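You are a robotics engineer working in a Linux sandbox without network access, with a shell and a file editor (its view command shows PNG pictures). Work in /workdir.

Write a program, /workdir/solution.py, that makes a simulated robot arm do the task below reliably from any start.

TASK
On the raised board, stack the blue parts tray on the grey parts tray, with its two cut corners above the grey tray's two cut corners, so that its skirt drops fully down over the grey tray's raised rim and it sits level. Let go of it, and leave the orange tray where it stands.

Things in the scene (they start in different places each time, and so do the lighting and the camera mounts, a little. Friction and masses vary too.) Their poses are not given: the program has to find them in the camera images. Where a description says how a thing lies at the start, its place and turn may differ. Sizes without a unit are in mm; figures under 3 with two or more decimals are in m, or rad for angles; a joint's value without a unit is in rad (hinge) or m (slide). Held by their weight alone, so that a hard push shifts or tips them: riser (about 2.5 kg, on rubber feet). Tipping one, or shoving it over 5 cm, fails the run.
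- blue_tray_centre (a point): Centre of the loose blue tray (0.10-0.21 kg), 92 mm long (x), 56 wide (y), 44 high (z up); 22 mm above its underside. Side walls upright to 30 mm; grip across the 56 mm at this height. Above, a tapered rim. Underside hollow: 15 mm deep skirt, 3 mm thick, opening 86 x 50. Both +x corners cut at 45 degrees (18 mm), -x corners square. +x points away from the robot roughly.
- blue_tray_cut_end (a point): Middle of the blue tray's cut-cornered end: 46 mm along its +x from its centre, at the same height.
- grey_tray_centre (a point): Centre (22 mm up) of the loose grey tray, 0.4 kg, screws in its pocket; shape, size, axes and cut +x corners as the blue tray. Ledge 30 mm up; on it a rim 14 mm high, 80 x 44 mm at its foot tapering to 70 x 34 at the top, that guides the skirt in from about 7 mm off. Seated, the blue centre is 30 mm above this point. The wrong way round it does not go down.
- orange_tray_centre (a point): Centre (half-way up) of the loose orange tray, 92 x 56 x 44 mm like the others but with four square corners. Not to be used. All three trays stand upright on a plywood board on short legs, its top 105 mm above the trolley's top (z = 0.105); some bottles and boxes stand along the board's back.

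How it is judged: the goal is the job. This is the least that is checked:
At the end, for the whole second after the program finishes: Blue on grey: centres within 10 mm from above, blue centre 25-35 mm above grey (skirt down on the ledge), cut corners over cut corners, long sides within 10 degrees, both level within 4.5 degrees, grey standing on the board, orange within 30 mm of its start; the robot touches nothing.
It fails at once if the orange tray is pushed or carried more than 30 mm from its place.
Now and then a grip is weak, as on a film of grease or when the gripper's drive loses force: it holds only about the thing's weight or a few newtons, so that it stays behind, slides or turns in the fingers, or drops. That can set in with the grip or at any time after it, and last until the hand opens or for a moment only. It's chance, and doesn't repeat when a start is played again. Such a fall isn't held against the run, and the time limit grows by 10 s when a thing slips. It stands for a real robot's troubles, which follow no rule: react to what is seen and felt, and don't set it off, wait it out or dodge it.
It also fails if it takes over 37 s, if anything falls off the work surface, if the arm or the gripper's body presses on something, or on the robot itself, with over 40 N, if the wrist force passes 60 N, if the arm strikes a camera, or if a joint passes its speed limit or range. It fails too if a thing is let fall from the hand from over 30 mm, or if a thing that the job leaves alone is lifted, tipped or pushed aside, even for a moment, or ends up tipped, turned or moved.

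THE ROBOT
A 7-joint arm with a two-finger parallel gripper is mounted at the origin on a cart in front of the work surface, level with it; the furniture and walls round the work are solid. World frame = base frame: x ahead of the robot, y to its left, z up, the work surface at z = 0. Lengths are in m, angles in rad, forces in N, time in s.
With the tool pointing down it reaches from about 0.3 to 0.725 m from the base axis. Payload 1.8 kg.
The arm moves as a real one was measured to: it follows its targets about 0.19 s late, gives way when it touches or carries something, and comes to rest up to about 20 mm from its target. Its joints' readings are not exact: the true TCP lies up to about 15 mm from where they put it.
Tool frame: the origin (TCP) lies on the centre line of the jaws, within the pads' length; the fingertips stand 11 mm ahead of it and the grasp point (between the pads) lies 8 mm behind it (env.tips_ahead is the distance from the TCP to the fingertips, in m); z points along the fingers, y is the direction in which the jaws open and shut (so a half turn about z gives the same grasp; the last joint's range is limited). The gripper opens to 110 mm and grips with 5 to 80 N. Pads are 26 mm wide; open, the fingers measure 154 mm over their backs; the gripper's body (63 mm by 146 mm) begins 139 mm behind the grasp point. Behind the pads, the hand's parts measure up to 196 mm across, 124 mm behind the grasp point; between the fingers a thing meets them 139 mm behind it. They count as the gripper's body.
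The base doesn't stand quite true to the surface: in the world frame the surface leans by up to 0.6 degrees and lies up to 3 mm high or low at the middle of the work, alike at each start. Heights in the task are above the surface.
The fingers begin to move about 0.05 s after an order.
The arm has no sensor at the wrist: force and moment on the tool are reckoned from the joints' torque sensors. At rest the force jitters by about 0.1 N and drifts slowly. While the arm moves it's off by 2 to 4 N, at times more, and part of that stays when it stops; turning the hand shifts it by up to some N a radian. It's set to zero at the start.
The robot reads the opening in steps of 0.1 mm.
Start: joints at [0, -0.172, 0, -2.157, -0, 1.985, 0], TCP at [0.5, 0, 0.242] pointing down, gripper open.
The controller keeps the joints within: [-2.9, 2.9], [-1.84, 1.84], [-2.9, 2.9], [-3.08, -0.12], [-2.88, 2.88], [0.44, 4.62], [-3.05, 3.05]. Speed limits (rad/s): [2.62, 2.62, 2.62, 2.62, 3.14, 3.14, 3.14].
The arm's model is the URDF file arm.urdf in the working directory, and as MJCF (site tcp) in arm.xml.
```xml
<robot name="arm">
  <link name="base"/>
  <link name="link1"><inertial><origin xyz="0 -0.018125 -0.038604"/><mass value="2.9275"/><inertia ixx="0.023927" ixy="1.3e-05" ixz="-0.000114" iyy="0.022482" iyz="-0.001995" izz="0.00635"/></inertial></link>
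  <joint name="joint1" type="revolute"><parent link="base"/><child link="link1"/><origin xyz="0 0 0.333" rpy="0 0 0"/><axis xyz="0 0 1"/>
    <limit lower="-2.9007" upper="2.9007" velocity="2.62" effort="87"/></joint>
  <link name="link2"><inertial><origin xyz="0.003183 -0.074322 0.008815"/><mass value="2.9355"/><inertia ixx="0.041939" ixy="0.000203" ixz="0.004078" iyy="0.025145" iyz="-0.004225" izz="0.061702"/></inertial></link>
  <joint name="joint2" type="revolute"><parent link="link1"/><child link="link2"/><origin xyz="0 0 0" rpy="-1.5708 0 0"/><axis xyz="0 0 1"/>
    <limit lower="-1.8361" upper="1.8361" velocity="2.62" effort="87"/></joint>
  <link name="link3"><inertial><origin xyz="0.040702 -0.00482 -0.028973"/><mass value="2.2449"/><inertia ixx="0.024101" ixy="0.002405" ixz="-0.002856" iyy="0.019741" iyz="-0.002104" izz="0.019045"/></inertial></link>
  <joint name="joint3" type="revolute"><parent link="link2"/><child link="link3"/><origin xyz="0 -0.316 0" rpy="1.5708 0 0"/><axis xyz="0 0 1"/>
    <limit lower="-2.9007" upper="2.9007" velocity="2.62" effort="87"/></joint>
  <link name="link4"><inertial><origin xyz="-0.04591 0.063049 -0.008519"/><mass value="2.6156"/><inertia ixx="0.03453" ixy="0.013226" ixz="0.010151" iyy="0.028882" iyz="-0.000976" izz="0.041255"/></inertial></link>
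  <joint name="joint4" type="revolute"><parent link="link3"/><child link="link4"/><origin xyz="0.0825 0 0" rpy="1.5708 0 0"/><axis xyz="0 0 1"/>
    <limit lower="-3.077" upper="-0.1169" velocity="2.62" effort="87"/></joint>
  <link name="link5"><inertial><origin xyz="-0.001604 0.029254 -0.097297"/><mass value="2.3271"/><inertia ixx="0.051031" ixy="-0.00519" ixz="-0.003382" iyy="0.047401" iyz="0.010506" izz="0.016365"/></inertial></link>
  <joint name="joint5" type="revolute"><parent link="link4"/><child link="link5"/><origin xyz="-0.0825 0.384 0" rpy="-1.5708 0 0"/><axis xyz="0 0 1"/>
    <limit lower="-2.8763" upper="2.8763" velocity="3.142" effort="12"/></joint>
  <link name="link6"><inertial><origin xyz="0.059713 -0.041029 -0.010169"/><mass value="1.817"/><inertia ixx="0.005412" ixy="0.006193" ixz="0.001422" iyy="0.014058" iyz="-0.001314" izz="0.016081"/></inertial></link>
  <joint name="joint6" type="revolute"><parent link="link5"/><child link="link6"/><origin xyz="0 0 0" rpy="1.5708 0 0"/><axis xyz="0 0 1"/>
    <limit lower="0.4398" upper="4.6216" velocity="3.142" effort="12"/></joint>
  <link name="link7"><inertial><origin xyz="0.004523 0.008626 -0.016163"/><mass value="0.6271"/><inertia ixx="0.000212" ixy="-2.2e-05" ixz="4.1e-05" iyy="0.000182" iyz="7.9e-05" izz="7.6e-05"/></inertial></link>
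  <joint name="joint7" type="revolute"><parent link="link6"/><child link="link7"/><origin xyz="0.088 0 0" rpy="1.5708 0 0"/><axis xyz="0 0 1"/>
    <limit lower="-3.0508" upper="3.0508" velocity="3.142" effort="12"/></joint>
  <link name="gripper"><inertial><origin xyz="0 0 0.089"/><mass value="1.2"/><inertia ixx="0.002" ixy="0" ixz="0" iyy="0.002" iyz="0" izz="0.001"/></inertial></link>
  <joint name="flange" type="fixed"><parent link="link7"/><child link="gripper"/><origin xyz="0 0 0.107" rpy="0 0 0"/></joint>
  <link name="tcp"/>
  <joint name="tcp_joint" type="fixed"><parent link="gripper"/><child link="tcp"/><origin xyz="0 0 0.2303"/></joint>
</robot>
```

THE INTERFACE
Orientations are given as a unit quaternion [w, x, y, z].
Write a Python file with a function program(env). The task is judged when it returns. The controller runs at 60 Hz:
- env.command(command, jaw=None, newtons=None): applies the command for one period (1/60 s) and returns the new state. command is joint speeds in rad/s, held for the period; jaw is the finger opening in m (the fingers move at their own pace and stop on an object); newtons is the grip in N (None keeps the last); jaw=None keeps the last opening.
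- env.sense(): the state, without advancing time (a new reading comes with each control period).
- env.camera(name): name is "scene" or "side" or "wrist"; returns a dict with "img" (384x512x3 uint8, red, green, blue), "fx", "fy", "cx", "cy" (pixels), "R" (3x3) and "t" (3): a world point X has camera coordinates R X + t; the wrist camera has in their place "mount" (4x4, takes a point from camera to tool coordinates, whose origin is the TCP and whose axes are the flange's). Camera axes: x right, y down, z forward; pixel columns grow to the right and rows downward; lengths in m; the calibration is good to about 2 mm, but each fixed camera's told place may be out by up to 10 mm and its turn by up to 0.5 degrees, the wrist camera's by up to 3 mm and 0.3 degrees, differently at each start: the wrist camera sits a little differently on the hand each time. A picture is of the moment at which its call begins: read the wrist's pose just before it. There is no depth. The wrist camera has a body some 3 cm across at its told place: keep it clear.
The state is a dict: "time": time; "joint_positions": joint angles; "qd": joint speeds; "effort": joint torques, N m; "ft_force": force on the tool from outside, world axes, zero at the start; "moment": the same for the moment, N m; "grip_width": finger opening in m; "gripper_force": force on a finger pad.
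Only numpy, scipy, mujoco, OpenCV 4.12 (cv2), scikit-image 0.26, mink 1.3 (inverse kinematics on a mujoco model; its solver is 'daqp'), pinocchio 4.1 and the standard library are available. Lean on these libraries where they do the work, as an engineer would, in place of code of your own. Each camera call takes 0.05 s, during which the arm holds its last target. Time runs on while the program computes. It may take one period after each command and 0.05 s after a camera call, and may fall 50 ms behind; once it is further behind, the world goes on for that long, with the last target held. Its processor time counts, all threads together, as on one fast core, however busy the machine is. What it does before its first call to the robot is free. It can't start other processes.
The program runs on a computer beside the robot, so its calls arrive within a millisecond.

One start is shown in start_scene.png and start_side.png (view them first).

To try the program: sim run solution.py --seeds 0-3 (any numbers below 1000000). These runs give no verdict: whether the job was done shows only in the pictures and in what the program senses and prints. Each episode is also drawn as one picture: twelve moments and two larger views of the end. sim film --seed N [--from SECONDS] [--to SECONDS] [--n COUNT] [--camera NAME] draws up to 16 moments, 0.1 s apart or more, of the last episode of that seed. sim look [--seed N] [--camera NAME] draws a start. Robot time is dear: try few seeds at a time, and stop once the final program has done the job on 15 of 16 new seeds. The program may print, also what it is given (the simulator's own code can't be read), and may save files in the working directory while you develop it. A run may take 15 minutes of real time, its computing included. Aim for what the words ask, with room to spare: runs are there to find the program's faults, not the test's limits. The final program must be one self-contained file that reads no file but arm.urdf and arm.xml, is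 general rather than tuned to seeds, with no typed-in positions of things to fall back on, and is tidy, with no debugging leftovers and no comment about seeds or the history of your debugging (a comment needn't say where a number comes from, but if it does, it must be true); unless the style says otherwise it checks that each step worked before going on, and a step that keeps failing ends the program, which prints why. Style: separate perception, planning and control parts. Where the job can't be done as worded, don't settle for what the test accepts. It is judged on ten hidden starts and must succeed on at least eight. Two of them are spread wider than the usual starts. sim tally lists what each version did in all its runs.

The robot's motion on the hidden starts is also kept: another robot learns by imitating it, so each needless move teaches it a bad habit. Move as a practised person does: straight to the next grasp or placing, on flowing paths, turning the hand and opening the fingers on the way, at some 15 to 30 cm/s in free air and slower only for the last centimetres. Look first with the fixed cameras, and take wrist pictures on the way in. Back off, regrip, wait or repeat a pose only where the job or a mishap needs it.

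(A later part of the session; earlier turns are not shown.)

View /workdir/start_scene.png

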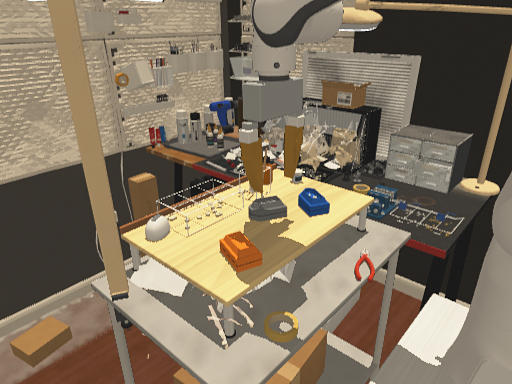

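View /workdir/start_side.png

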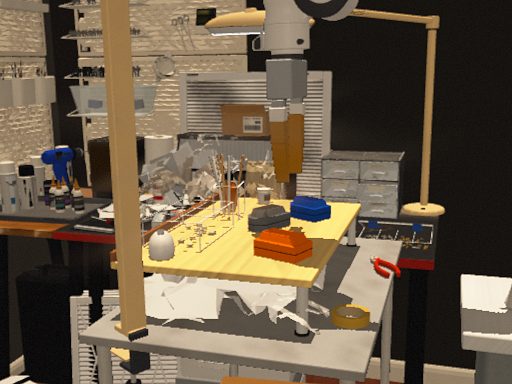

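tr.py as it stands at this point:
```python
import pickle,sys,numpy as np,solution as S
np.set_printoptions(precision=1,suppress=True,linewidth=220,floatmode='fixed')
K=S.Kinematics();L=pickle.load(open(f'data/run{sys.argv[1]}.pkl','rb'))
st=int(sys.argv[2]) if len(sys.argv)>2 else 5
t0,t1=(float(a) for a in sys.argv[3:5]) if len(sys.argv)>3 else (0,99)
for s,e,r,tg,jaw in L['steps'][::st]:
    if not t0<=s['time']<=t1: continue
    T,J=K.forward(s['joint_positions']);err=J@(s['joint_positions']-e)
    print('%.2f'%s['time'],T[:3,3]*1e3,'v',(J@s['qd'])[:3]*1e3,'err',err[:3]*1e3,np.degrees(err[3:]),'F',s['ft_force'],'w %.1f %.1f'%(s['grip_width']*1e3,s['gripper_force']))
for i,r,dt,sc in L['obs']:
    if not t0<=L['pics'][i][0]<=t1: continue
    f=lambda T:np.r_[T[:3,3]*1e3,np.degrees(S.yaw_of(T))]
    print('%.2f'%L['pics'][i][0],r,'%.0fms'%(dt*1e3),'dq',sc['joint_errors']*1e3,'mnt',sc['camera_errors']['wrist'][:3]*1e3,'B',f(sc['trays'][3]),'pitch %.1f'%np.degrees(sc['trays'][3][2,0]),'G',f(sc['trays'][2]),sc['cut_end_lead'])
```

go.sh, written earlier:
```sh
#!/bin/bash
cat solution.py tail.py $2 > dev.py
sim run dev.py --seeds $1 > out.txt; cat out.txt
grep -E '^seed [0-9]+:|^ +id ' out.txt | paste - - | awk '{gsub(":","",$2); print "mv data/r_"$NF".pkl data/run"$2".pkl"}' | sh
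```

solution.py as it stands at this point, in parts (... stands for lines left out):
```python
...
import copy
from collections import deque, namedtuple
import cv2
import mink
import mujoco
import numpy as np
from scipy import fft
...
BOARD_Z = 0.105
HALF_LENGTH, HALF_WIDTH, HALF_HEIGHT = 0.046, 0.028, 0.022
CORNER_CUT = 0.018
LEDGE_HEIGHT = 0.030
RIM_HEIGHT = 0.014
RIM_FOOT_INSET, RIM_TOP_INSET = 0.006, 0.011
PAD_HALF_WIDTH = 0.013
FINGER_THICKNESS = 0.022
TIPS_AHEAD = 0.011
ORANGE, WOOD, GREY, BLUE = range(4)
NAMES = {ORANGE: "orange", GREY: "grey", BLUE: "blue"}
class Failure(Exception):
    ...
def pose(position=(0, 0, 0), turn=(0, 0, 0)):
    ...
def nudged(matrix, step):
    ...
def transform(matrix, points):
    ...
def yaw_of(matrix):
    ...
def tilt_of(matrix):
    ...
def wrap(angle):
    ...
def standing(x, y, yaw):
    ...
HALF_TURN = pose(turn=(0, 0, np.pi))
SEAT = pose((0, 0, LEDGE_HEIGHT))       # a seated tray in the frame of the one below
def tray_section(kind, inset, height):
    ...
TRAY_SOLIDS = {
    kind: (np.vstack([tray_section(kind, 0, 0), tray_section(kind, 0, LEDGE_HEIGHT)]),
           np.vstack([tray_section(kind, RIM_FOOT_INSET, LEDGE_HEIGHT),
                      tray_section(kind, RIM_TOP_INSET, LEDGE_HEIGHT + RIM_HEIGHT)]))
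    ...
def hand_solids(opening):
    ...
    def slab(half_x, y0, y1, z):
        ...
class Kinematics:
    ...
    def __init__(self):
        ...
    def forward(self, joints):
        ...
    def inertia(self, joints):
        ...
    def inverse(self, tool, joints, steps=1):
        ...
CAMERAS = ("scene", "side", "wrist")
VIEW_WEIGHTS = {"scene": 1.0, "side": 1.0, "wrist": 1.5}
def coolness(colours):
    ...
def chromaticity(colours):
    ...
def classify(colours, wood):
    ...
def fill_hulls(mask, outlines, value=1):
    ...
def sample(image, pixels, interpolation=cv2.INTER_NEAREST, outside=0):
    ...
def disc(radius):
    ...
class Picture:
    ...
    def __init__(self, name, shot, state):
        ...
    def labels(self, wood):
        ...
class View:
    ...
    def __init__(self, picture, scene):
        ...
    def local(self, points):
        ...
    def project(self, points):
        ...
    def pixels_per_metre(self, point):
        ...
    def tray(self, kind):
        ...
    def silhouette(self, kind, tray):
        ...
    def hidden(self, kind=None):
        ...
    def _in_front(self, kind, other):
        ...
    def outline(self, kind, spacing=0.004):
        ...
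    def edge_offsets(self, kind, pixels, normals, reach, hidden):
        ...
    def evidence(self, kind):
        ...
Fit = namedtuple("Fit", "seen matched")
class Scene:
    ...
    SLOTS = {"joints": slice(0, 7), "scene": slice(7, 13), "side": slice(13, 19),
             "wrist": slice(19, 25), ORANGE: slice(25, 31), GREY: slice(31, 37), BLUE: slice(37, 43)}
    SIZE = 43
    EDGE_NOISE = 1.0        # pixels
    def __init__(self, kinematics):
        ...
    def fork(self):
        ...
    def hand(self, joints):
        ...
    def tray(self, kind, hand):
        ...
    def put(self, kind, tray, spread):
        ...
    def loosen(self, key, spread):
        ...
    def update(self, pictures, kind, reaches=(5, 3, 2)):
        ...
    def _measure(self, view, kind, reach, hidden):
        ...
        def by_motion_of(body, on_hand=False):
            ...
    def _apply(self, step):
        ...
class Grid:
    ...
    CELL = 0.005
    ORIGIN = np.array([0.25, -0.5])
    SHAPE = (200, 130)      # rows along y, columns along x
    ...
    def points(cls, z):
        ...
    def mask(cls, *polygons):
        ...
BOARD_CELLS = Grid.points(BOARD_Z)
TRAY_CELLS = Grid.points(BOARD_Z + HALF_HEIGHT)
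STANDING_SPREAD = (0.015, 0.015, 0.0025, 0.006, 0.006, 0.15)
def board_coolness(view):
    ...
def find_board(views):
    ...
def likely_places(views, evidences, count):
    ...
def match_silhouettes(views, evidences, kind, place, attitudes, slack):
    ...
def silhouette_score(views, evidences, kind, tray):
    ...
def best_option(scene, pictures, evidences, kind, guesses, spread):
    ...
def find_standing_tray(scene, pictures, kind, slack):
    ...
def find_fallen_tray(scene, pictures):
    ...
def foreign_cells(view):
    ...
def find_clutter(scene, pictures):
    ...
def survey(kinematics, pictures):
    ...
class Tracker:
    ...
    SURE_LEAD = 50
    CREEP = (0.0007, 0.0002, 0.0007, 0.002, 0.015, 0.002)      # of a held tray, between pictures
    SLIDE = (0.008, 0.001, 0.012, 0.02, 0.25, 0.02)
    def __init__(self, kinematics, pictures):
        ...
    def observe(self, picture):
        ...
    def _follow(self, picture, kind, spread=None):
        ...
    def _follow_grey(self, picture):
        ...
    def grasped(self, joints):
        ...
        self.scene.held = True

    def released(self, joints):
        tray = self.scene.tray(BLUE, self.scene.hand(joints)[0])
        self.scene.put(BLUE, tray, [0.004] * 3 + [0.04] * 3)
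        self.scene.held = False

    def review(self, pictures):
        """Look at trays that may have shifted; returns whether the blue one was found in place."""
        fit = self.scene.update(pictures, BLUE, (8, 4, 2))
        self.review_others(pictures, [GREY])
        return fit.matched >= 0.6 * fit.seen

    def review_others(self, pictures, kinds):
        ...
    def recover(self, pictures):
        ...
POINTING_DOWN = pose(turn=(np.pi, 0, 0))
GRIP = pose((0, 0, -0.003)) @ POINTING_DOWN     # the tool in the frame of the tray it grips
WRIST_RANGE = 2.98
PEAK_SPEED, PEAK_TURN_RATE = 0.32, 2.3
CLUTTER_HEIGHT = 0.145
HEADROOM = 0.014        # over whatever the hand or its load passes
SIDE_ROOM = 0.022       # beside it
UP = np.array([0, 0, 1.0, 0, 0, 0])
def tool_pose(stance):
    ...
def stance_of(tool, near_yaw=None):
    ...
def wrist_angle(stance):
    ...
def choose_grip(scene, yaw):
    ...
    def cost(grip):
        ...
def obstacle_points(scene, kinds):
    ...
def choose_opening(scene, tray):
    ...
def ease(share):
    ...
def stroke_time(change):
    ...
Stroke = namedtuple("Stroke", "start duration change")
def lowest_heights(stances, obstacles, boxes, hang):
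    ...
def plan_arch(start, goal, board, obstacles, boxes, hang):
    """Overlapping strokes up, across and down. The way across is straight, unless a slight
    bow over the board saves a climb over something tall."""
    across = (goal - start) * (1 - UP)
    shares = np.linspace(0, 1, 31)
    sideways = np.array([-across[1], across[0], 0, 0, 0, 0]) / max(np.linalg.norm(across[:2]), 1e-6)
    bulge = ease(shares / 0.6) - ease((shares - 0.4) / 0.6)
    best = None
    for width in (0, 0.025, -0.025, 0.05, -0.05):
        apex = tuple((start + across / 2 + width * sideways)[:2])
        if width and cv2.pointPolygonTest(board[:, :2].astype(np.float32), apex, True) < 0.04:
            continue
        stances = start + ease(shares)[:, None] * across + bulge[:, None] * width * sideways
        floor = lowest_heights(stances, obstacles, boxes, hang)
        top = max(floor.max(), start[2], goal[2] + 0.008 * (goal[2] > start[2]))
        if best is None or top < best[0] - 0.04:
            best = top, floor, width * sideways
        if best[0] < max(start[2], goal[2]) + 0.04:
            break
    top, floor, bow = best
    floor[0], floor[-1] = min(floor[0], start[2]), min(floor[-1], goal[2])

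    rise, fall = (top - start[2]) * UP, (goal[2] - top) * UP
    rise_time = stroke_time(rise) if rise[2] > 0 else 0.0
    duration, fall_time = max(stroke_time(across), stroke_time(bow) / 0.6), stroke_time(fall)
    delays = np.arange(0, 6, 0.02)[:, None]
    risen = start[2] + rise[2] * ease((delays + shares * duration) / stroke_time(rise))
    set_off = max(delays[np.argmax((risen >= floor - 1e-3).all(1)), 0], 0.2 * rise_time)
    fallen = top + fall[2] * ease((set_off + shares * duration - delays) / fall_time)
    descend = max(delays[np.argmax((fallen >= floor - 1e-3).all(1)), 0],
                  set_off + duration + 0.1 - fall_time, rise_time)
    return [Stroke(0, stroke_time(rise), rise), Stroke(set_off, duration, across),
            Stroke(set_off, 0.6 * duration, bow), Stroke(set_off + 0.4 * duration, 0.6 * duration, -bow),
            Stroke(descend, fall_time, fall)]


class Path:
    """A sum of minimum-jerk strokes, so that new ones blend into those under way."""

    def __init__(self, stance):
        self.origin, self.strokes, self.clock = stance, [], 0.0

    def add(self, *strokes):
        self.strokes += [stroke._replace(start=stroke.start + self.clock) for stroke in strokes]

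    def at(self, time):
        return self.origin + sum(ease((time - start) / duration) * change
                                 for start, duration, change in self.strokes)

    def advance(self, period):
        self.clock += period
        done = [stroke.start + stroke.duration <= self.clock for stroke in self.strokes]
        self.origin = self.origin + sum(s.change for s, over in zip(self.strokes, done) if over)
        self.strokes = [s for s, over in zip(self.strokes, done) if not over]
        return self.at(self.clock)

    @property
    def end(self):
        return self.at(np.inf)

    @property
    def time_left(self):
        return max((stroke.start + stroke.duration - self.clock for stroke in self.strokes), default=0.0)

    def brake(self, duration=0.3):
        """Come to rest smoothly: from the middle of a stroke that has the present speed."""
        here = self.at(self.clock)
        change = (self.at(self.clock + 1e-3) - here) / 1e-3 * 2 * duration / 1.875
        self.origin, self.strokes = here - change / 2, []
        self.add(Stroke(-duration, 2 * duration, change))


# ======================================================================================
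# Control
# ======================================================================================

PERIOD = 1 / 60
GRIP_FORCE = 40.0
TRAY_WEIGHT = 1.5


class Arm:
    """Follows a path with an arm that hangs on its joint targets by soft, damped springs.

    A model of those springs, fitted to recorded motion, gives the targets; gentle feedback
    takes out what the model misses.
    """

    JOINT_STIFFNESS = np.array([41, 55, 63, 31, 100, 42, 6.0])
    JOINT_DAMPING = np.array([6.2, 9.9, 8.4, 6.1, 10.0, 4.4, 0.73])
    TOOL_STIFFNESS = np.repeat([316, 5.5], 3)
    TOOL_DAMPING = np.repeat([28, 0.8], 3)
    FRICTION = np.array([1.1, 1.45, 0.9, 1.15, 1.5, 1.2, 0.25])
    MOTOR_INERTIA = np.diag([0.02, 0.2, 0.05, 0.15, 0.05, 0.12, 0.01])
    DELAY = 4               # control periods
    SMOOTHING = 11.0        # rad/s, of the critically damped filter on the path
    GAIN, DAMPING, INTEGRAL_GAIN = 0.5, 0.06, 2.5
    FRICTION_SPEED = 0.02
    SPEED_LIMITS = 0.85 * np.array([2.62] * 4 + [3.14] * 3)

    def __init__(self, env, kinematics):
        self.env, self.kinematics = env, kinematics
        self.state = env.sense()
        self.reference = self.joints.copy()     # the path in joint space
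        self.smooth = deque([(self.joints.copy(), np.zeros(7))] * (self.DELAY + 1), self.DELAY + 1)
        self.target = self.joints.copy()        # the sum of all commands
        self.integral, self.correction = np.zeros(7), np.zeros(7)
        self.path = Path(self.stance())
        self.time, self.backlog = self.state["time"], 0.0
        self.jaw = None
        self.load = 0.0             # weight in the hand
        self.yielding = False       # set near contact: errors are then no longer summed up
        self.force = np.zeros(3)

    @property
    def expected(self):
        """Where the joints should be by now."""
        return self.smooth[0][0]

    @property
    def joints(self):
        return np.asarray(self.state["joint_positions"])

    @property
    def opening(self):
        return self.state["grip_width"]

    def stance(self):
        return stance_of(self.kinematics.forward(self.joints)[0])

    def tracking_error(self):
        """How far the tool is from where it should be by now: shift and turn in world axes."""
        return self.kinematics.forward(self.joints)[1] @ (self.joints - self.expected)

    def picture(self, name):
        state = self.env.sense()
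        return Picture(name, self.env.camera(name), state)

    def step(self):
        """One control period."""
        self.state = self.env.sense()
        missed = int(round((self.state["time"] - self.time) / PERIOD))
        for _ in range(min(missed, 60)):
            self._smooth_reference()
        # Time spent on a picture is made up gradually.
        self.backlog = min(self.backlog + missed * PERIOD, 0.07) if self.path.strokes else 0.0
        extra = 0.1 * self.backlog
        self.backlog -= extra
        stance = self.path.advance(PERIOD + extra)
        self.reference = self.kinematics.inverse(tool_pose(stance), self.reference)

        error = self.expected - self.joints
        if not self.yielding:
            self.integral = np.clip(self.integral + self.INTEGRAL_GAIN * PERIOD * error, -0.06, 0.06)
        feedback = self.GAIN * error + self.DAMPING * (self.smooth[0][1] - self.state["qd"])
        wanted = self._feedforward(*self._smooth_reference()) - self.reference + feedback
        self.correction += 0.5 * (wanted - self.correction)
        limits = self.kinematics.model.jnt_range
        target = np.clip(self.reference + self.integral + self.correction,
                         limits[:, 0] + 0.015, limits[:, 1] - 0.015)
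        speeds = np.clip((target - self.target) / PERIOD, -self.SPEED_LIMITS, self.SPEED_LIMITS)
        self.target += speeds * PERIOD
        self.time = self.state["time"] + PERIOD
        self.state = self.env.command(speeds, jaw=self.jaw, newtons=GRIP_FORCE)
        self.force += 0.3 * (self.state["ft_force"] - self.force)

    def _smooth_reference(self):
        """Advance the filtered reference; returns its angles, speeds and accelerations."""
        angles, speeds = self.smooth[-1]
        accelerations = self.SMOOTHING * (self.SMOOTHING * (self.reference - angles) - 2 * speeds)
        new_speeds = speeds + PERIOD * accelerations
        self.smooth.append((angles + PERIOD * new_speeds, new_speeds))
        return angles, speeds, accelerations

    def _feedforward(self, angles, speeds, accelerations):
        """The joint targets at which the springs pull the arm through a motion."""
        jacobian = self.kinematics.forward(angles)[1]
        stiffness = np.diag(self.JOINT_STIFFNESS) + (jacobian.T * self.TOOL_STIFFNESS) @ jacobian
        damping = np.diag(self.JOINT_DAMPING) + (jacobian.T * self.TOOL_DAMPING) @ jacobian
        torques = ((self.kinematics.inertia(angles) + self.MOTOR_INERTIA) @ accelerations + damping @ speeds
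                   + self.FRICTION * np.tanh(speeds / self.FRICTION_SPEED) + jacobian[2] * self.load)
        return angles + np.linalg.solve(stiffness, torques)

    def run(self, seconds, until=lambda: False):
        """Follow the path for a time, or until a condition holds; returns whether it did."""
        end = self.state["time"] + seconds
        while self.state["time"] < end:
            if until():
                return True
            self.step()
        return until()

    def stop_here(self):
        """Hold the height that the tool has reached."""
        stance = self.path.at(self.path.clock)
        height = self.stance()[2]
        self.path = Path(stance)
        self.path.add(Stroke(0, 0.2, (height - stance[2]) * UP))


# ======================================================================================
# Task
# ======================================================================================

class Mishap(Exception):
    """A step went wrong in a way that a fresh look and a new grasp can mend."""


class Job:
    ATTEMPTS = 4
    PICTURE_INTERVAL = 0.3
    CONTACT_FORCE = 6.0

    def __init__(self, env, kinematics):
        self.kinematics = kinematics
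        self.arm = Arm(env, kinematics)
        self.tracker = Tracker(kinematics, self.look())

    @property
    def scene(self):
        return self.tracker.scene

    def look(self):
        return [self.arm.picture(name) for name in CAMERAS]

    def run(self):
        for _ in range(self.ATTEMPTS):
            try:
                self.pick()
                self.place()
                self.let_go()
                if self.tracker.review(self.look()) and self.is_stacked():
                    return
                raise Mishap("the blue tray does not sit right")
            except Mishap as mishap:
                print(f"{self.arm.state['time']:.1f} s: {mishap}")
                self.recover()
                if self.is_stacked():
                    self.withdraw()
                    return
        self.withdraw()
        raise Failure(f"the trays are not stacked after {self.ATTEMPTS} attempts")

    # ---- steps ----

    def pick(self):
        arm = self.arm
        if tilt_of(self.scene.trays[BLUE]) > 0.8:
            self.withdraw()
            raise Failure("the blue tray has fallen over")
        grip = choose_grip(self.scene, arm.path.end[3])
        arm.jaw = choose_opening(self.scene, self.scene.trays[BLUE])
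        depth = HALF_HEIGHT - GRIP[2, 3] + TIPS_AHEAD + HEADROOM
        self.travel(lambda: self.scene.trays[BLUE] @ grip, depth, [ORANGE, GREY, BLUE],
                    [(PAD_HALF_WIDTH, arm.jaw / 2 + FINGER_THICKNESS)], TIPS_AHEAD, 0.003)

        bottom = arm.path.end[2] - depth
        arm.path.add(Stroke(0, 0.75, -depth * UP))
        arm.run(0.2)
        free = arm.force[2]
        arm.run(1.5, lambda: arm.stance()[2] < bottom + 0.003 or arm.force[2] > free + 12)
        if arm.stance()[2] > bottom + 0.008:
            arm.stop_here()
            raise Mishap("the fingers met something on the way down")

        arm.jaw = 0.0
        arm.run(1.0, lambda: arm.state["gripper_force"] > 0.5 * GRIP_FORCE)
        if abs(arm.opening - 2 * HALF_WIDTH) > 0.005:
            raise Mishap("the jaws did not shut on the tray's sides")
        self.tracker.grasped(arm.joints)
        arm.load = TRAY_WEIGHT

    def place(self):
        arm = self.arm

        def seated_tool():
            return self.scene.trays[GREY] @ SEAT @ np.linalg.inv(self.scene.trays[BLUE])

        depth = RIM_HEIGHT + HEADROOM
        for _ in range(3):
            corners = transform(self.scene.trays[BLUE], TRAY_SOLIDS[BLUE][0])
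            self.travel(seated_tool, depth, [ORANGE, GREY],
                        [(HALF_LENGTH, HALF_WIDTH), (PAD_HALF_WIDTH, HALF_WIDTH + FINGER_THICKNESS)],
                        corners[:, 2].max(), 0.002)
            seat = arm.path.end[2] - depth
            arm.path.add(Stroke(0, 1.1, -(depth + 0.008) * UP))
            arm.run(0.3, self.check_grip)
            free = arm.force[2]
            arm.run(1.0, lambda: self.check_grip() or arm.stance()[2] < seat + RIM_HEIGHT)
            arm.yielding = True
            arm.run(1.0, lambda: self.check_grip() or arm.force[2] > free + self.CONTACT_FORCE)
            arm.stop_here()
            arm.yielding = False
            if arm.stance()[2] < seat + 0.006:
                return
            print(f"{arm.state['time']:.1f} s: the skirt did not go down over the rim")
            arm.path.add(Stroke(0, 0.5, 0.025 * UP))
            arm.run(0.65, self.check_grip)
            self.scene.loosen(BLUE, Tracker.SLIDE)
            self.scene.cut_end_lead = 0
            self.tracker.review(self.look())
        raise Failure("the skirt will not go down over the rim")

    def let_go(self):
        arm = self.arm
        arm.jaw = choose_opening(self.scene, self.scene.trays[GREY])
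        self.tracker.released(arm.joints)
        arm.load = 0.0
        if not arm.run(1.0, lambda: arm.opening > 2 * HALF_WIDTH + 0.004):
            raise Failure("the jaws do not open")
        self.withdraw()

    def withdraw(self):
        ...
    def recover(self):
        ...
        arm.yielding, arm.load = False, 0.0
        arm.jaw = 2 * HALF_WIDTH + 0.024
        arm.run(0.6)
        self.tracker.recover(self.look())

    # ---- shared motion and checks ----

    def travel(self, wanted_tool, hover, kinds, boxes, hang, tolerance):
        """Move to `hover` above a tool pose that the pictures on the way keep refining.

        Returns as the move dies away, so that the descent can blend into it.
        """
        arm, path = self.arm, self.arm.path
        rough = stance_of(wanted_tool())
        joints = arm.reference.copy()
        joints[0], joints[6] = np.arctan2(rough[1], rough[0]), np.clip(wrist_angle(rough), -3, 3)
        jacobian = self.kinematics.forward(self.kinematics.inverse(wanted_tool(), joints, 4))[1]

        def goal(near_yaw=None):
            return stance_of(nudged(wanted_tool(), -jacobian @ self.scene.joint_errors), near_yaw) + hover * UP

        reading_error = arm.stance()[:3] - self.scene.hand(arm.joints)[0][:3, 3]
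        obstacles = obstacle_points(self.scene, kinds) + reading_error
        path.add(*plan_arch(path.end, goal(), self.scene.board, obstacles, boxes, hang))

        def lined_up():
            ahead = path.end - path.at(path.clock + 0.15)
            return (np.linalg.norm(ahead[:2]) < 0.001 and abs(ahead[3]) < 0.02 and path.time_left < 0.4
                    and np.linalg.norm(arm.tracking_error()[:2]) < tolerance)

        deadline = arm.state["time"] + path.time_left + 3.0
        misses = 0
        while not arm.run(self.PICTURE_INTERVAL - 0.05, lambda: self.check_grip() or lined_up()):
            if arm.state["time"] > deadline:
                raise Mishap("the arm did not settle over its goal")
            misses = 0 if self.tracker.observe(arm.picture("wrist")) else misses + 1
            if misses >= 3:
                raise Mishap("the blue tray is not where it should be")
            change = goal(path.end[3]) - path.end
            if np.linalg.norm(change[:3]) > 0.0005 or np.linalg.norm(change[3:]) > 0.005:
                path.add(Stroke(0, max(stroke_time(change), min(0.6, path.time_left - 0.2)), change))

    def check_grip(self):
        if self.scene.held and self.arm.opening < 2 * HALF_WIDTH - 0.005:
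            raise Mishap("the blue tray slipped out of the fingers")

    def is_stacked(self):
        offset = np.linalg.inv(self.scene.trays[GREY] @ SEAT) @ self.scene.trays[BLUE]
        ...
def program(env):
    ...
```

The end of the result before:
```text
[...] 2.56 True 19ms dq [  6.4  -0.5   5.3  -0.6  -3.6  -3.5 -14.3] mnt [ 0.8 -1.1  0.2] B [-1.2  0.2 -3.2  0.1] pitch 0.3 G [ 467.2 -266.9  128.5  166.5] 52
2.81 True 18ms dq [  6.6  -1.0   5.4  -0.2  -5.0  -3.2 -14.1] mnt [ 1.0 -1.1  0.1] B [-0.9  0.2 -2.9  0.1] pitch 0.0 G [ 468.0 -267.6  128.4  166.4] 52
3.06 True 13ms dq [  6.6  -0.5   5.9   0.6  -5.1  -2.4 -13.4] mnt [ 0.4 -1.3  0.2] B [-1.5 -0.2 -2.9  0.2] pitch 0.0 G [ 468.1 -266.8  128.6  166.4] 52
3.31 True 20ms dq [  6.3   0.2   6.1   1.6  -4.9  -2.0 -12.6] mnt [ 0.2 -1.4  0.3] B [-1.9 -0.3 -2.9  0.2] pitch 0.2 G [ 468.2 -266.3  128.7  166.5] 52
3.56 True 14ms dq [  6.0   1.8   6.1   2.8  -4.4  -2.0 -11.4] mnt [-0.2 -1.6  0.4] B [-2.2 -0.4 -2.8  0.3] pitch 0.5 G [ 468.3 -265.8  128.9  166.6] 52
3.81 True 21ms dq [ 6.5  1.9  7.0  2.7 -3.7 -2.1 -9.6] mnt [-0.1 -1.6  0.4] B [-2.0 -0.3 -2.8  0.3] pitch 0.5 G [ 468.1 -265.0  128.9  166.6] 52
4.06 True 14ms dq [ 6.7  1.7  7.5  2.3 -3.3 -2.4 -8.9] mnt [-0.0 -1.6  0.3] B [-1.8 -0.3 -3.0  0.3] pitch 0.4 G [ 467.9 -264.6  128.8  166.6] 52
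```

```bash
cd /workdir; python tr.py 4 7 1.9 7
```

View /workdir/pics/film_27_4.png

```text
1.96 [539.8  79.0 123.2] v [ 0.1 -0.1 -0.4] err [ 0.5 -0.5  0.3] [-0.1 -0.1  0.0] F [0.1 0.6 1.8] w 53.9 40.0
2.08 [539.8  79.1 123.3] v [1.6 0.1 3.1] err [ 0.6 -0.5  0.2] [-0.1 -0.1  0.0] F [ 0.5  0.3 -0.2] w 53.9 40.0
2.24 [541.2  79.3 130.9] v [13.7  2.7 99.6] err [ 2.0 -0.1 -1.2] [-0.1 -0.2  0.1] F [ 1.0  2.0 -3.6] w 53.9 40.0
2.36 [541.6  78.7 145.3] v [ -8.3 -27.8 151.9] err [3.0 1.0 0.2] [-0.0 -0.3  0.3] F [ 2.0  3.0 -3.2] w 53.9 40.0
2.52 [537.0  64.9 172.2] v [ -41.4 -115.7  146.0] err [ 3.8 -0.2  2.5] [ 0.1 -0.5  0.7] F [ 1.6  2.6 -1.5] w 53.9 40.0
2.69 [525.1  38.0 187.1] v [-110.3 -212.7   31.7] err [4.7 2.1 3.5] [ 0.4 -0.5  0.8] F [ 2.1  4.4 -0.8] w 53.9 40.0
2.81 [511.5  13.7 188.3] v [-112.0 -202.2    2.1] err [1.9 2.2 1.2] [ 0.6 -0.2  1.4] F [ 2.8  4.1 -0.3] w 53.9 40.0
2.98 [493.7 -20.7 188.5] v [ -95.9 -181.4   -0.3] err [-0.4  2.3 -0.2] [ 0.4 -0.0  0.1] F [ 1.9  2.4 -1.4] w 53.9 40.0
3.09 [484.6 -36.0 188.0] v [-62.7 -96.1 -14.0] err [-2.4  2.2 -0.3] [ 0.4  0.1 -0.2] F [ 0.1  1.7 -0.2] w 53.9 40.0
3.26 [479.3 -46.1 182.9] v [-13.6 -24.2 -33.5] err [-3.2  1.9 -0.9] [ 0.3  0.2 -0.7] F [ 2.9  3.1 -1.7] w 53.9 40.0
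3.38 [478.1 -48.1 180.4] v [ -7.3 -21.9 -10.1] err [-3.2  2.2 -1.5] [ 0.3  0.2 -0.7] F [ 2.5  4.3 -1.1] w 53.9 40.0
3.54 [477.6 -52.7 180.0] v [ -3.5 -19.5  -1.4] err [-3.0 -1.3 -0.6] [ 0.1  0.2 -0.8] F [ 1.5  3.8 -1.1] w 53.9 40.0
3.71 [477.5 -52.9 180.0] v [-0.5  4.3 -0.7] err [-2.8 -1.2 -0.2] [ 0.1  0.2 -0.6] F [ 1.7  4.0 -1.4] w 53.9 40.0
3.83 [477.6 -52.5 180.0] v [0.3 1.3 0.2] err [-2.7 -0.8 -0.1] [ 0.0  0.2 -0.5] F [ 1.5  4.6 -0.8] w 53.9 40.0
3.99 [477.6 -52.5 180.0] v [-0.1  0.1 -0.1] err [-2.5 -0.7  0.1] [-0.1  0.2 -0.5] F [ 1.4  4.4 -1.2] w 53.9 40.0
4.11 [477.6 -52.4 180.0] v [0.9 0.7 1.1] err [-2.4 -0.8  0.1] [-0.2  0.2 -0.4] F [ 1.2  4.0 -1.0] w 53.9 40.0
4.28 [477.6 -52.4 180.0] v [-1.4  0.4 -1.6] err [-2.4 -0.8  0.2] [-0.2  0.2 -0.4] F [ 1.5  3.9 -0.8] w 53.9 40.0
4.44 [477.6 -52.4 180.0] v [-0.7  0.4 -0.1] err [-2.4 -0.8  0.2] [-0.3  0.2 -0.4] F [ 1.5  3.8 -0.9] w 53.9 40.0
4.56 [477.6 -52.4 180.0] v [0.7 0.6 0.8] err [-2.4 -0.7  0.2] [-0.3  0.1 -0.4] F [ 1.5  3.8 -1.1] w 53.9 40.0
4.72 [477.6 -52.3 180.0] v [1.6 0.8 1.4] err [-2.4 -0.6  0.2] [-0.3  0.2 -0.4] F [ 1.5  3.9 -1.0] w 53.9 40.0
4.84 [477.6 -52.3 180.0] v [ 0.0 -0.8  0.2] err [-2.4 -0.6  0.2] [-0.3  0.1 -0.3] F [ 1.3  3.8 -0.9] w 53.9 40.0
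5.01 [477.6 -52.3 180.0] v [-0.7 -1.0 -0.9] err [-2.4 -0.6  0.2] [-0.3  0.2 -0.2] F [ 1.6  4.3 -1.2] w 53.9 40.0
5.12 [477.7 -52.3 180.1] v [ 1.2 -0.7  0.6] err [-2.3 -0.6  0.3] [-0.3  0.1 -0.2] F [ 1.4  4.4 -1.6] w 53.9 40.0
5.29 [478.1 -52.3 180.1] v [ 2.3 -0.4 -0.1] err [-1.9 -0.7  0.3] [-0.3  0.1 -0.1] F [ 1.8  3.6 -0.5] w 53.9 40.0
5.41 [478.4 -52.1 180.0] v [ 2.3 10.1 -1.6] err [-1.6 -0.4  0.2] [-0.3  0.1  0.0] F [ 1.7  4.0 -0.8] w 53.9 40.0
5.53 [478.8 -50.4 179.8] v [ 6.0  6.1 -3.5] err [-1.1  1.2  0.2] [0.0 0.1 0.3] F [ 1.2  2.2 -1.0] w 53.9 40.0
5.64 [480.6 -50.8 178.7] v [ 24.5  -4.9 -16.7] err [0.6 0.9 0.1] [-0.0 -0.1  0.3] F [ 0.7  3.3 -1.3] w 53.9 40.0
5.76 [482.9 -51.0 175.3] v [ 10.5  -1.1 -41.8] err [ 2.9  0.6 -0.7] [-0.1 -0.2  0.3] F [ 0.3  3.8 -1.5] w 53.9 40.0
5.88 [483.7 -51.1 169.6] v [  5.4  -1.8 -52.5] err [ 3.7  0.5 -1.9] [-0.1 -0.0  0.3] F [1.7 3.3 0.2] w 53.9 40.0
5.99 [483.9 -51.2 163.3] v [ -2.9  -0.5 -52.6] err [ 3.9  0.4 -2.3] [-0.1  0.0  0.3] F [ 1.7  3.8 -1.2] w 53.9 40.0
6.11 [483.3 -51.2 157.3] v [ -3.4  -0.2 -48.4] err [ 3.2  0.5 -1.9] [-0.1  0.0  0.3] F [ 1.4  2.6 -0.7] w 53.9 40.0
6.22 [483.1 -51.3 153.5] v [ 5.4 -0.3  5.6] err [3.1 0.4 0.2] [-0.1 -0.0  0.3] F [-1.7  3.4  7.1] w 53.9 40.0
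6.34 [484.2 -51.4 152.6] v [ 11.3  -2.5 -31.5] err [4.2 0.3 3.6] [-0.1 -0.2  0.3] F [1.6 1.6 1.9] w 71.5 0.0
6.46 [483.3 -51.3 149.2] v [-4.5  1.6  1.3] err [ 3.3  0.3 -0.2] [-0.1 -0.2  0.3] F [ 0.8  4.1 -1.2] w 79.3 0.0
6.58 [483.7 -51.4 152.3] v [ 1.7  0.5 54.5] err [ 3.7  0.3 -1.9] [-0.1 -0.2  0.3] F [ 1.2  3.6 -1.5] w 79.9 0.0
6.69 [483.6 -51.3 162.9] v [ -1.8  -0.8 127.1] err [ 3.5  0.3 -2.3] [-0.1 -0.2  0.3] F [ 2.4  2.5 -2.9] w 80.0 0.0
6.81 [483.2 -51.3 180.7] v [ -5.4  -0.2 172.7] err [ 2.8  0.4 -1.6] [-0.1 -0.2  0.3] F [ 1.6  4.1 -2.2] w 80.0 0.0
6.92 [482.2 -51.3 200.0] v [ -8.3  -0.1 148.3] err [ 1.8  0.3 -0.1] [-0.1 -0.2  0.3] F [ 0.6  2.5 -0.1] w 80.0 0.0
2.17 True 19ms dq [  3.5  -1.3   3.5   2.3  -5.8  -4.1 -14.7] mnt [-0.4 -0.4  0.7] B [-1.4  0.1 -2.2  0.1] pitch 0.7 G [478.4 -50.9 126.8 -75.4] 51
2.42 True 19ms dq [  3.5  -1.1   3.8   2.5  -6.1  -3.9 -14.5] mnt [-0.5 -0.4  0.6] B [-1.4  0.1 -2.0  0.1] pitch 0.6 G [478.4 -50.9 126.8 -75.4] 51
2.67 True 18ms dq [  2.8  -1.3   5.0   3.3  -7.3  -5.5 -14.0] mnt [ 1.0 -0.5  0.6] B [ 0.5  0.1 -2.1  0.1] pitch 0.6 G [480.1 -51.1 126.8 -75.3] 51
2.92 True 17ms dq [  2.5  -1.2   5.1   3.5  -7.5  -5.2 -14.4] mnt [ 1.6 -0.3  0.8] B [ 1.3  0.2 -2.6  0.1] pitch 0.8 G [481.1 -51.3 126.8 -75.2] 51
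3.17 True 19ms dq [  2.5  -1.3   5.3   3.9  -7.3  -5.6 -14.0] mnt [ 1.4 -0.3  0.8] B [ 1.3  0.1 -2.8  0.1] pitch 0.5 G [480.9 -51.1 126.8 -75.3] 51
3.42 True 10ms dq [  2.5  -1.3   5.4   4.0  -7.2  -5.7 -13.9] mnt [ 1.4 -0.3  0.8] B [ 1.3  0.0 -3.0  0.1] pitch 0.3 G [480.9 -51.0 126.8 -75.3] 51
3.67 True 17ms dq [  2.4  -1.2   5.5   4.2  -7.1  -5.8 -13.7] mnt [ 1.4 -0.3  0.9] B [ 1.3 -0.1 -3.0  0.1] pitch 0.2 G [480.9 -50.8 126.8 -75.3] 51
3.92 True 36ms dq [  2.4  -1.2   5.5   4.2  -7.0  -5.8 -13.7] mnt [ 1.4 -0.3  0.9] B [ 1.3 -0.1 -3.0  0.0] pitch 0.1 G [480.9 -50.8 126.8 -75.3] 51
4.17 True 14ms dq [  2.4  -1.2   5.5   4.2  -7.1  -5.8 -13.7] mnt [ 1.4 -0.4  0.9] B [ 1.3 -0.1 -3.1  0.0] pitch 0.0 G [480.9 -50.8 126.8 -75.3] 51
4.42 True 14ms dq [  2.4  -1.2   5.5   4.2  -7.1  -5.9 -13.7] mnt [ 1.4 -0.4  0.9] B [ 1.3 -0.1 -3.1  0.0] pitch 0.1 G [480.9 -50.8 126.8 -75.3] 51
4.67 True 17ms dq [  2.4  -1.1   5.5   4.2  -7.1  -5.9 -13.7] mnt [ 1.4 -0.4  0.9] B [ 1.3 -0.1 -3.1  0.0] pitch 0.0 G [480.9 -50.8 126.8 -75.3] 51
4.92 True 20ms dq [  2.4  -1.1   5.6   4.3  -7.0  -5.9 -13.7] mnt [ 1.4 -0.4  0.9] B [ 1.3 -0.1 -3.1 -0.0] pitch -0.0 G [480.9 -50.7 126.8 -75.3] 51
5.17 True 16ms dq [  2.4  -1.1   5.6   4.3  -7.0  -6.0 -13.7] mnt [ 1.4 -0.4  0.9] B [ 1.3 -0.1 -3.1 -0.0] pitch -0.0 G [480.9 -50.7 126.8 -75.3] 51
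```

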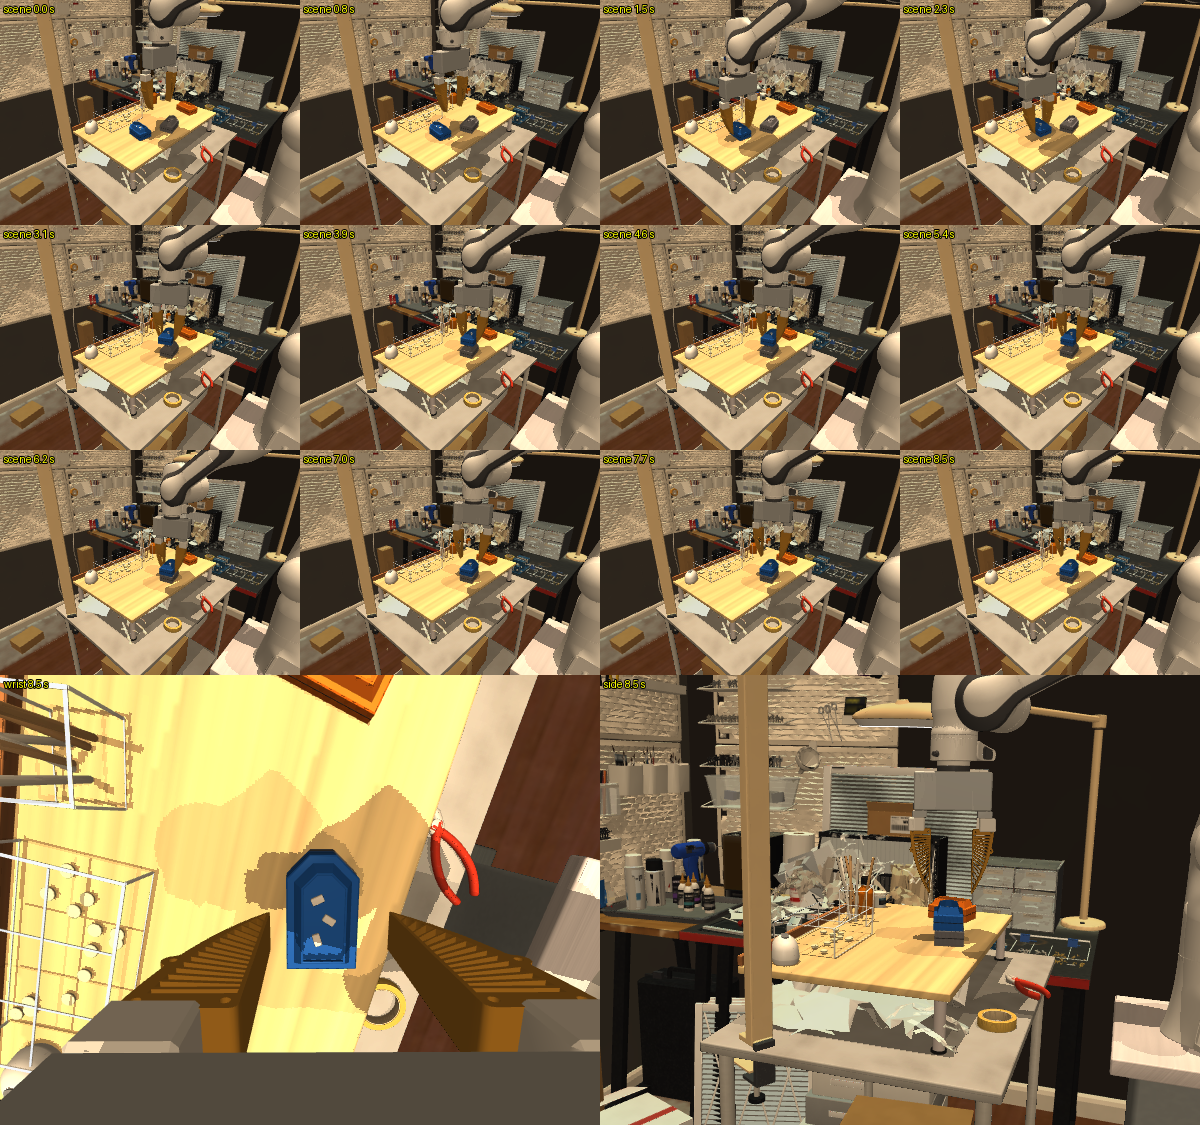

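```bash
cd /workdir; python - <<'E'
s=open('solution.py').read()
a=s.index('    # ---- steps ----');b=s.index('    def let_go')
s=s[:a]+'''    # ---- steps ----

    def pick(self):
        arm = self.arm
        if tilt_of(self.scene.trays[BLUE]) > 0.8:
            self.withdraw()
            raise Failure("the blue tray has fallen over")
        grip = choose_grip(self.scene, arm.path.end[3])
        goal = self.aim(lambda: self.scene.trays[BLUE] @ grip)
        arm.jaw = choose_opening(self.scene, self.scene.trays[BLUE])
        hover = HALF_HEIGHT - GRIP[2, 3] + TIPS_AHEAD + HEADROOM
        offset = goal() - arm.path.end
        if np.linalg.norm(offset[:2]) > 0.005 or np.linalg.norm(offset[3:]) > 0.1:
            self.travel(goal, hover, [ORANGE, GREY, BLUE],
                        [(PAD_HALF_WIDTH, arm.jaw / 2 + FINGER_THICKNESS)], TIPS_AHEAD)
        descent = goal() - arm.path.end
        arm.path.add(Stroke(0, 1.4 * stroke_time(descent), descent))
        self.steer(goal, 0, lambda: arm.height_to_go() < hover - 0.008)
        free = arm.force[2]
        arm.run(1.5, lambda: arm.height_to_go() < 0.003 or arm.force[2] > free + 10)
        if arm.height_to_go() > 0.008:
            arm.stop_here()
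            raise Mishap("the fingers met something on the way down")

        arm.jaw = 0.0
        firm = arm.run(0.6, lambda: arm.state["gripper_force"] > 0.7 * GRIP_FORCE and arm.opening < 0.06)
        if abs(arm.opening - 2 * HALF_WIDTH) > 0.005:
            raise Mishap("the jaws did not shut on the tray's sides")
        if not firm:
            raise Mishap("the grip is weak")
        self.tracker.grasped(arm.joints)
        arm.load = TRAY_WEIGHT

    def place(self):
        arm = self.arm
        goal = self.aim(lambda: self.scene.trays[GREY] @ SEAT @ np.linalg.inv(self.scene.trays[BLUE]))
        hover, press = RIM_HEIGHT + HEADROOM, 0.008

        def over_seat():
            return arm.height_to_go() - press

        for _ in range(3):
            hang = transform(self.scene.trays[BLUE], TRAY_SOLIDS[BLUE][0])[:, 2].max()
            self.travel(goal, hover, [ORANGE, GREY],
                        [(HALF_LENGTH, HALF_WIDTH), (PAD_HALF_WIDTH, HALF_WIDTH + FINGER_THICKNESS)], hang)
            arm.path.add(Stroke(0, 1.1, -(hover + press) * UP))
            self.steer(goal, -press, lambda: over_seat() < hover - 0.006)
            free = arm.force[2]
            arm.run(1.0, lambda: self.check_grip() or over_seat() < RIM_HEIGHT / 2 or arm.force[2] > free + 8)
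            arm.yielding = True
            arm.run(1.0, lambda: self.check_grip() or arm.force[2] > free + (4 if over_seat() < 0.004 else 8))
            seated = over_seat() < 0.006
            arm.stop_here()
            arm.yielding = False
            if seated:
                return
            print(f"{arm.state['time']:.1f} s: the skirt did not go down over the rim")
            arm.path.add(Stroke(0, 0.5, 0.025 * UP))
            arm.run(0.75, self.check_grip)
            self.tracker.doubt()
            self.tracker.review(self.look())
        raise Failure("the skirt will not go down over the rim")

'''+s[b:]
a=s.index('    def travel(');b=s.index('    def check_grip')
s=s[:a]+'''    def aim(self, wanted_tool):
        """A function that gives the stance for a true tool pose, as the estimates improve."""
        rough = stance_of(wanted_tool())
        joints = self.arm.reference.copy()
        joints[0], joints[6] = np.arctan2(rough[1], rough[0]), np.clip(wrist_angle(rough), -3, 3)
        jacobian = self.kinematics.forward(self.kinematics.inverse(wanted_tool(), joints, 4))[1]
        return lambda: stance_of(nudged(wanted_tool(), -jacobian @ self.scene.joint_errors), rough[3])

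    def travel(self, goal, hover, kinds, boxes, hang):
        """Move to `hover` above a goal; returns as the move dies away, for the descent to blend in."""
        arm, path = self.arm, self.arm.path
        reading_error = arm.stance()[:3] - self.scene.hand(arm.joints)[0][:3, 3]
        obstacles = obstacle_points(self.scene, kinds) + reading_error
        path.add(*plan_arch(path.end, goal() + hover * UP, self.scene.board, obstacles, boxes, hang))

        def lined_up():
            ahead = path.end - path.at(path.clock + 0.15)
            return (np.linalg.norm(ahead[:2]) < 0.002 and abs(ahead[2]) < 0.01
                    and np.linalg.norm(ahead[3:]) < 0.03 and np.linalg.norm(arm.tracking_error()[:2]) < 0.005)

        self.steer(goal, hover, lined_up)

    def steer(self, goal, hover, until):
        """Follow the path until a condition holds, bending its end by what the wrist camera sees."""
        arm, path = self.arm, self.arm.path
        deadline = arm.state["time"] + path.time_left + 3.0
        misses = 0
        while not arm.run(self.next_picture - arm.state["time"], lambda: self.check_grip() or until()):
            if arm.state["time"] > deadline:
                raise Mishap("the arm did not get to its goal")
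            self.next_picture = arm.state["time"] + self.PICTURE_INTERVAL
            misses = 0 if self.tracker.observe(arm.picture("wrist")) else misses + 1
            if misses >= 2:
                raise Mishap("the blue tray is not where it should be")
            change = goal() + hover * UP - path.end
            if np.linalg.norm(change[:3]) > 0.0005 or np.linalg.norm(change[3:]) > 0.005:
                path.add(Stroke(0, stroke_time(change), change))

'''+s[b:]
s=s.replace("    CONTACT_FORCE = 6.0\n","").replace("        self.tracker = Tracker(kinematics, self.look())\n","        self.tracker = Tracker(kinematics, self.look())\n        self.next_picture = env.sense()[\"time\"] + 0.6\n")
s=s.replace('''    def tracking_error(self):''','''    def height_to_go(self):
        return self.stance()[2] - self.path.end[2]

    def tracking_error(self):''')
s=s.replace('''    def review(self''','''    def doubt(self):
        """The tray would not seat: it may have slid, or the grey one may face the other way."""
        self.scene.loosen(BLUE, self.SLIDE)
        self.scene.cut_end_lead = 0

    def review(self''')
s=s.replace("0.32, 2.3","0.32, 2.4")
open('solution.py','w').write(s)
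E
./go.sh 7-14 | grep -v -E 'drawn|__init__| id '
```

```text
seed 7: ran (6.49 s, 0.19 s of it while the program computed)
  peaks (forces smoothed over 0.04 s; joint_speed as a share of its limit): {'wrist_N': 3.36, 'joint_speed': 0.23}
  printed:
      [travel 0.73] rel [ 29.3 234.5 -31.5   0.1  -0.1  13.2] F [-1.5 -0.8  1.3] err [-3.2  0.5 -3.2] w 80.0
      [pick 1.82] rel [ 28.9 234.2 -31.9  -0.   -0.   13.4] F [-0.3 -0.7  0.9] err [ 0.2  0.3 -0.4] w 54.3
      [travel 3.10] rel [ 7.1 58.7 35.2 -0.1  0.2  3.1] F [ 0.   0.6 -1.3] err [-1.8  0.6 -0.5] w 54.0
      [place 4.17] rel [ 0.1 -0.6 -1.7 -0.2 -0.  -0.3] F [-1.3  0.4  3.5] err [-0.1 -0.7  2.5] w 54.2
      [is_stacked 4.98] rel [-0.3 -1.  -0.2  0.3 -0.1 -0.6] F [-0.3 -0.4  0.5] err [ 0.3 -0.1  1.1] w 73.8
    the blue tray sits on the grey tray
seed 8: ran (6.42 s, 0.23 s of it while the program computed)
  peaks (forces smoothed over 0.04 s; joint_speed as a share of its limit): {'wrist_N': 7.26, 'joint_speed': 0.61}
  printed:
      [travel 1.12] rel [ -84.4 -139.9  -28.9    0.2    0.1   48.9] F [0.9 1.8 0.8] err [-0.5 -0.1 -0.4] w 80.0
      [pick 2.18] rel [ -84.2 -140.1  -29.8    0.1    0.1   49.8] F [0.9 0.7 0.4] err [ 0.   0.6 -0.6] w 54.2
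      [travel 3.17] rel [-39.7 -38.1  33.4  -0.4   0.5  15.2] F [-1.5  1.9 -1.9] err [-4.5 -0.1 -2.5] w 53.9
      [place 4.08] rel [ 0.5  1.   1.7  0.  -0.2 -0.2] F [-2.3  2.4  3.6] err [ 0.9  0.6 -0.1] w 53.9
      [is_stacked 4.90] rel [ 1.7  1.8  0.1  0.2  0.5 -0.5] F [-0.5  2.1  0. ] err [0.4 0.3 0.9] w 80.0
    the blue tray sits on the grey tray
seed 9: ran (10.42 s, 0.32 s of it while the program computed)
  peaks (forces smoothed over 0.04 s; joint_speed as a share of its limit): {'wrist_N': 4.95, 'joint_speed': 0.48}
  printed:
      [travel 0.57] rel [-301.8 -155.1  -30.5    0.     0.1  122.2] F [-0.3 -1.8  0.1] err [ 1.  -0.4  0.3] w 80.5
      [pick 1.60] rel [-302.3 -155.1  -30.5    0.     0.2  121.8] F [ 0.1 -1.1 -0.7] err [-0.4  1.1 -1. ] w 54.3
      [travel 2.13] rel [-302.1 -151.4   -1.5   -1.9    0.2  121.1] F [ 0.1 -0.7 -4.4] err [2.7 1.3 0.6] w 50.5
      [place 2.13] rel [-302.1 -151.4   -1.5   -1.9    0.2  121.1] F [ 0.1 -0.7 -4.4] err [2.7 1.3 0.6] w 50.5
    2.1 s: the blue tray slipped out of the fingers
      [recover 2.75] rel [-299.3 -155.1  -30.5    0.3    0.5  122.2] F [-0.7 -0.1 -1.4] err [-0.2 -0.1  0. ] w 80.0
      [is_stacked 2.75] rel [-299.3 -155.1  -30.5    0.3    0.5  122.2] F [-0.7 -0.1 -1.4] err [-0.2 -0.1  0. ] w 80.0
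      [travel 3.65] rel [-299.  -156.2  -30.1    0.3    0.7  122.4] F [-0.5 -0.4  0.5] err [-2.3 -4.1 -1.3] w 80.0
      [pick 4.72] rel [-298.6 -155.5  -30.1   -0.4    0.5  122.5] F [-0.2 -2.4  0.5] err [ 0.2 -0.6  0.1] w 54.3
      [travel 7.18] rel [ 3.8  1.9 80.1  0.1 -0.7 -0.2] F [-2.5 -1.6 -0.7] err [-0.8 -4.4  1.2] w 53.7
      [place 8.15] rel [ 0.   1.   2.3  0.3 -0.2 -0. ] F [-4.7 -0.5  3.2] err [ 0.8 -0.4  3.1] w 53.7
      [is_stacked 8.97] rel [ 0.7  1.9  0.9  0.2 -0.1 -0.1] F [-2.9 -0.8 -1.4] err [-0.3 -1.3  0.9] w 80.0
    the blue tray sits on the grey tray
seed 10: ran (6.3 s, 0.15 s of it while the program computed)
  peaks (forces smoothed over 0.04 s; joint_speed as a share of its limit): {'wrist_N': 5.26, 'joint_speed': 0.48}
  printed:
      [travel 0.68] rel [195.9 111.7 -30.9   0.1  -0.  -35. ] F [ 0.7 -1.9  1.1] err [ 2.7  1.5 -0.3] w 77.9
      [pick 1.72] rel [195.7 111.8 -31.4  -0.    0.1 -34.8] F [ 0.1 -0.2  1.2] err [-0.3 -0.4 -1. ] w 54.0
      [travel 3.08] rel [ 59.6  32.2  33.6   0.6   0.5 -10.6] F [-0.5 -1.4 -1.3] err [-0.3  0.4 -1.9] w 53.6
      [place 4.05] rel [-0.6  0.2  1.2  0.   0.   0.2] F [-1.5 -0.6  4. ] err [-0.5 -0.8  1.3] w 53.6
      [is_stacked 4.85] rel [-0.9 -0.9  0.3 -0.1  0.6 -0.2] F [-0.4 -1.8  0.1] err [0.3 0.2 0.9] w 80.0
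    the blue tray sits on the grey tray
seed 11: ran (6.27 s, 0.2 s of it while the program computed)
  peaks (forces smoothed over 0.04 s; joint_speed as a share of its limit): {'wrist_N': 6.96, 'joint_speed': 0.57}
  printed:
      [travel 0.87] rel [-142.8 -116.7  -29.1   -0.1   -0.1  -87.5] F [0.  0.4 2.6] err [ 0.7 -0.6 -0.7] w 80.0
      [pick 1.93] rel [-141.6 -116.6  -29.1    0.1   -0.1  -87.5] F [-1.   0.1  0.9] err [ 0.5  0.5 -0.5] w 54.3
      [travel 3.00] rel [-53.3 -44.5  34.6  -0.    0.  -33.6] F [ 0.4 -0.6 -0.9] err [-0.4 -1.2 -0.6] w 53.9
      [place 3.92] rel [0.2 1.1 1.8 0.1 0.  0.4] F [-0.7  0.9  4.8] err [-1.   0.7 -0.5] w 53.9
      [is_stacked 4.75] rel [ 1.5  0.3  0.1 -0.2  0.6 -0.5] F [1.6 0.1 0.3] err [ 0.1 -0.   1.3] w 80.0
    the blue tray sits on the grey tray
seed 12: ran (6.78 s, 0.15 s of it while the program computed)
  peaks (forces smoothed over 0.04 s; joint_speed as a share of its limit): {'wrist_N': 5.8, 'joint_speed': 0.43}
  printed:
      [travel 0.72] rel [-283.5 -174.6  -31.8   -0.1    0.2   97.9] F [-2.  -1.3  1.1] err [-2.7  0.3 -2.6] w 80.0
      [pick 1.78] rel [-282.6 -172.9  -31.4   -0.1    0.1   97.5] F [-2.2  0.   1.4] err [ 0.5 -0.7 -0.5] w 54.2
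      [travel 3.57] rel [-47.8 -27.3  34.8  -0.5   0.6  15.6] F [-0.9  1.9 -2.2] err [-0.2  2.1 -1. ] w 53.8
      [place 4.52] rel [ 2.1  0.   1.3  0.1 -0.2 -0.3] F [-2.8  2.3  3. ] err [-1.2 -1.8  0.4] w 53.8
      [is_stacked 5.33] rel [ 1.8  1.2 -0.1  0.5 -0.3 -0.6] F [-0.8  1.2 -0.8] err [-0.2 -1.1  1.2] w 80.0
    the blue tray sits on the grey tray
seed 13: ran (6.54 s, 0.12 s of it while the program computed)
  peaks (forces smoothed over 0.04 s; joint_speed as a share of its limit): {'wrist_N': 6.47, 'joint_speed': 0.69}
  printed:
      [travel 0.71] rel [ 224.5  195.4  -30.4   -0.     0.  -107.2] F [ 2.  -0.8  1. ] err [ 2.1  1.3 -1. ] w 80.0
      [pick 1.77] rel [ 224.   195.3  -29.9    0.1    0.  -107.2] F [1.8 0.7 1.7] err [-0.3  0.6 -0.8] w 54.2
      [travel 3.39] rel [ 39.8  33.5  36.8   0.2   0.1 -24.8] F [ 2.  -0.8 -1.7] err [-0.8  0.7 -0.1] w 53.8
      [place 4.29] rel [-1.4 -0.1  2.8 -0.   0.2  1.1] F [ 1.6 -0.4  4.7] err [-0.3 -1.4  0.2] w 53.8
      [is_stacked 5.09] rel [-2.  -0.1  0.6  1.3  1.1  1. ] F [ 2.3 -1.3  0.8] err [ 0.1 -0.9  1.1] w 80.0
    the blue tray sits on the grey tray
seed 14: ran (7.72 s, 0.14 s of it while the program computed)
  peaks (forces smoothed over 0.04 s; joint_speed as a share of its limit): {'wrist_N': 5.44, 'joint_speed': 0.68}
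  printed:
      [travel 1.12] rel [  62.1  265.8  -28.2   -0.     0.2 -177.2] F [-0.   1.7  0.5] err [-0.1  1.4 -2.1] w 80.0
      [pick 2.21] rel [  62.6  265.9  -28.4    0.     0.2 -177.4] F [-0.2  1.1  1. ] err [-0.2 -0.7 -0. ] w 54.2
      [travel 4.47] rel [ 7.5 32.  35.7 -0.2 -0.  40.5] F [ 0.1  0.6 -1.5] err [-0.6 -2.5 -0.1] w 53.9
      [place 5.46] rel [ 0.6  0.6 -0.1  0.1 -0.3 -0. ] F [-1.8  0.2  4.4] err [-0.5 -1.   1.2] w 53.9
      [is_stacked 6.28] rel [ 1.1  1.4  0.3 -0.4 -0.1  0.3] F [-0.6  1.3 -0.3] err [ 0.2 -0.3  0.7] w 80.0
    the blue tray sits on the grey tray
8 run
```

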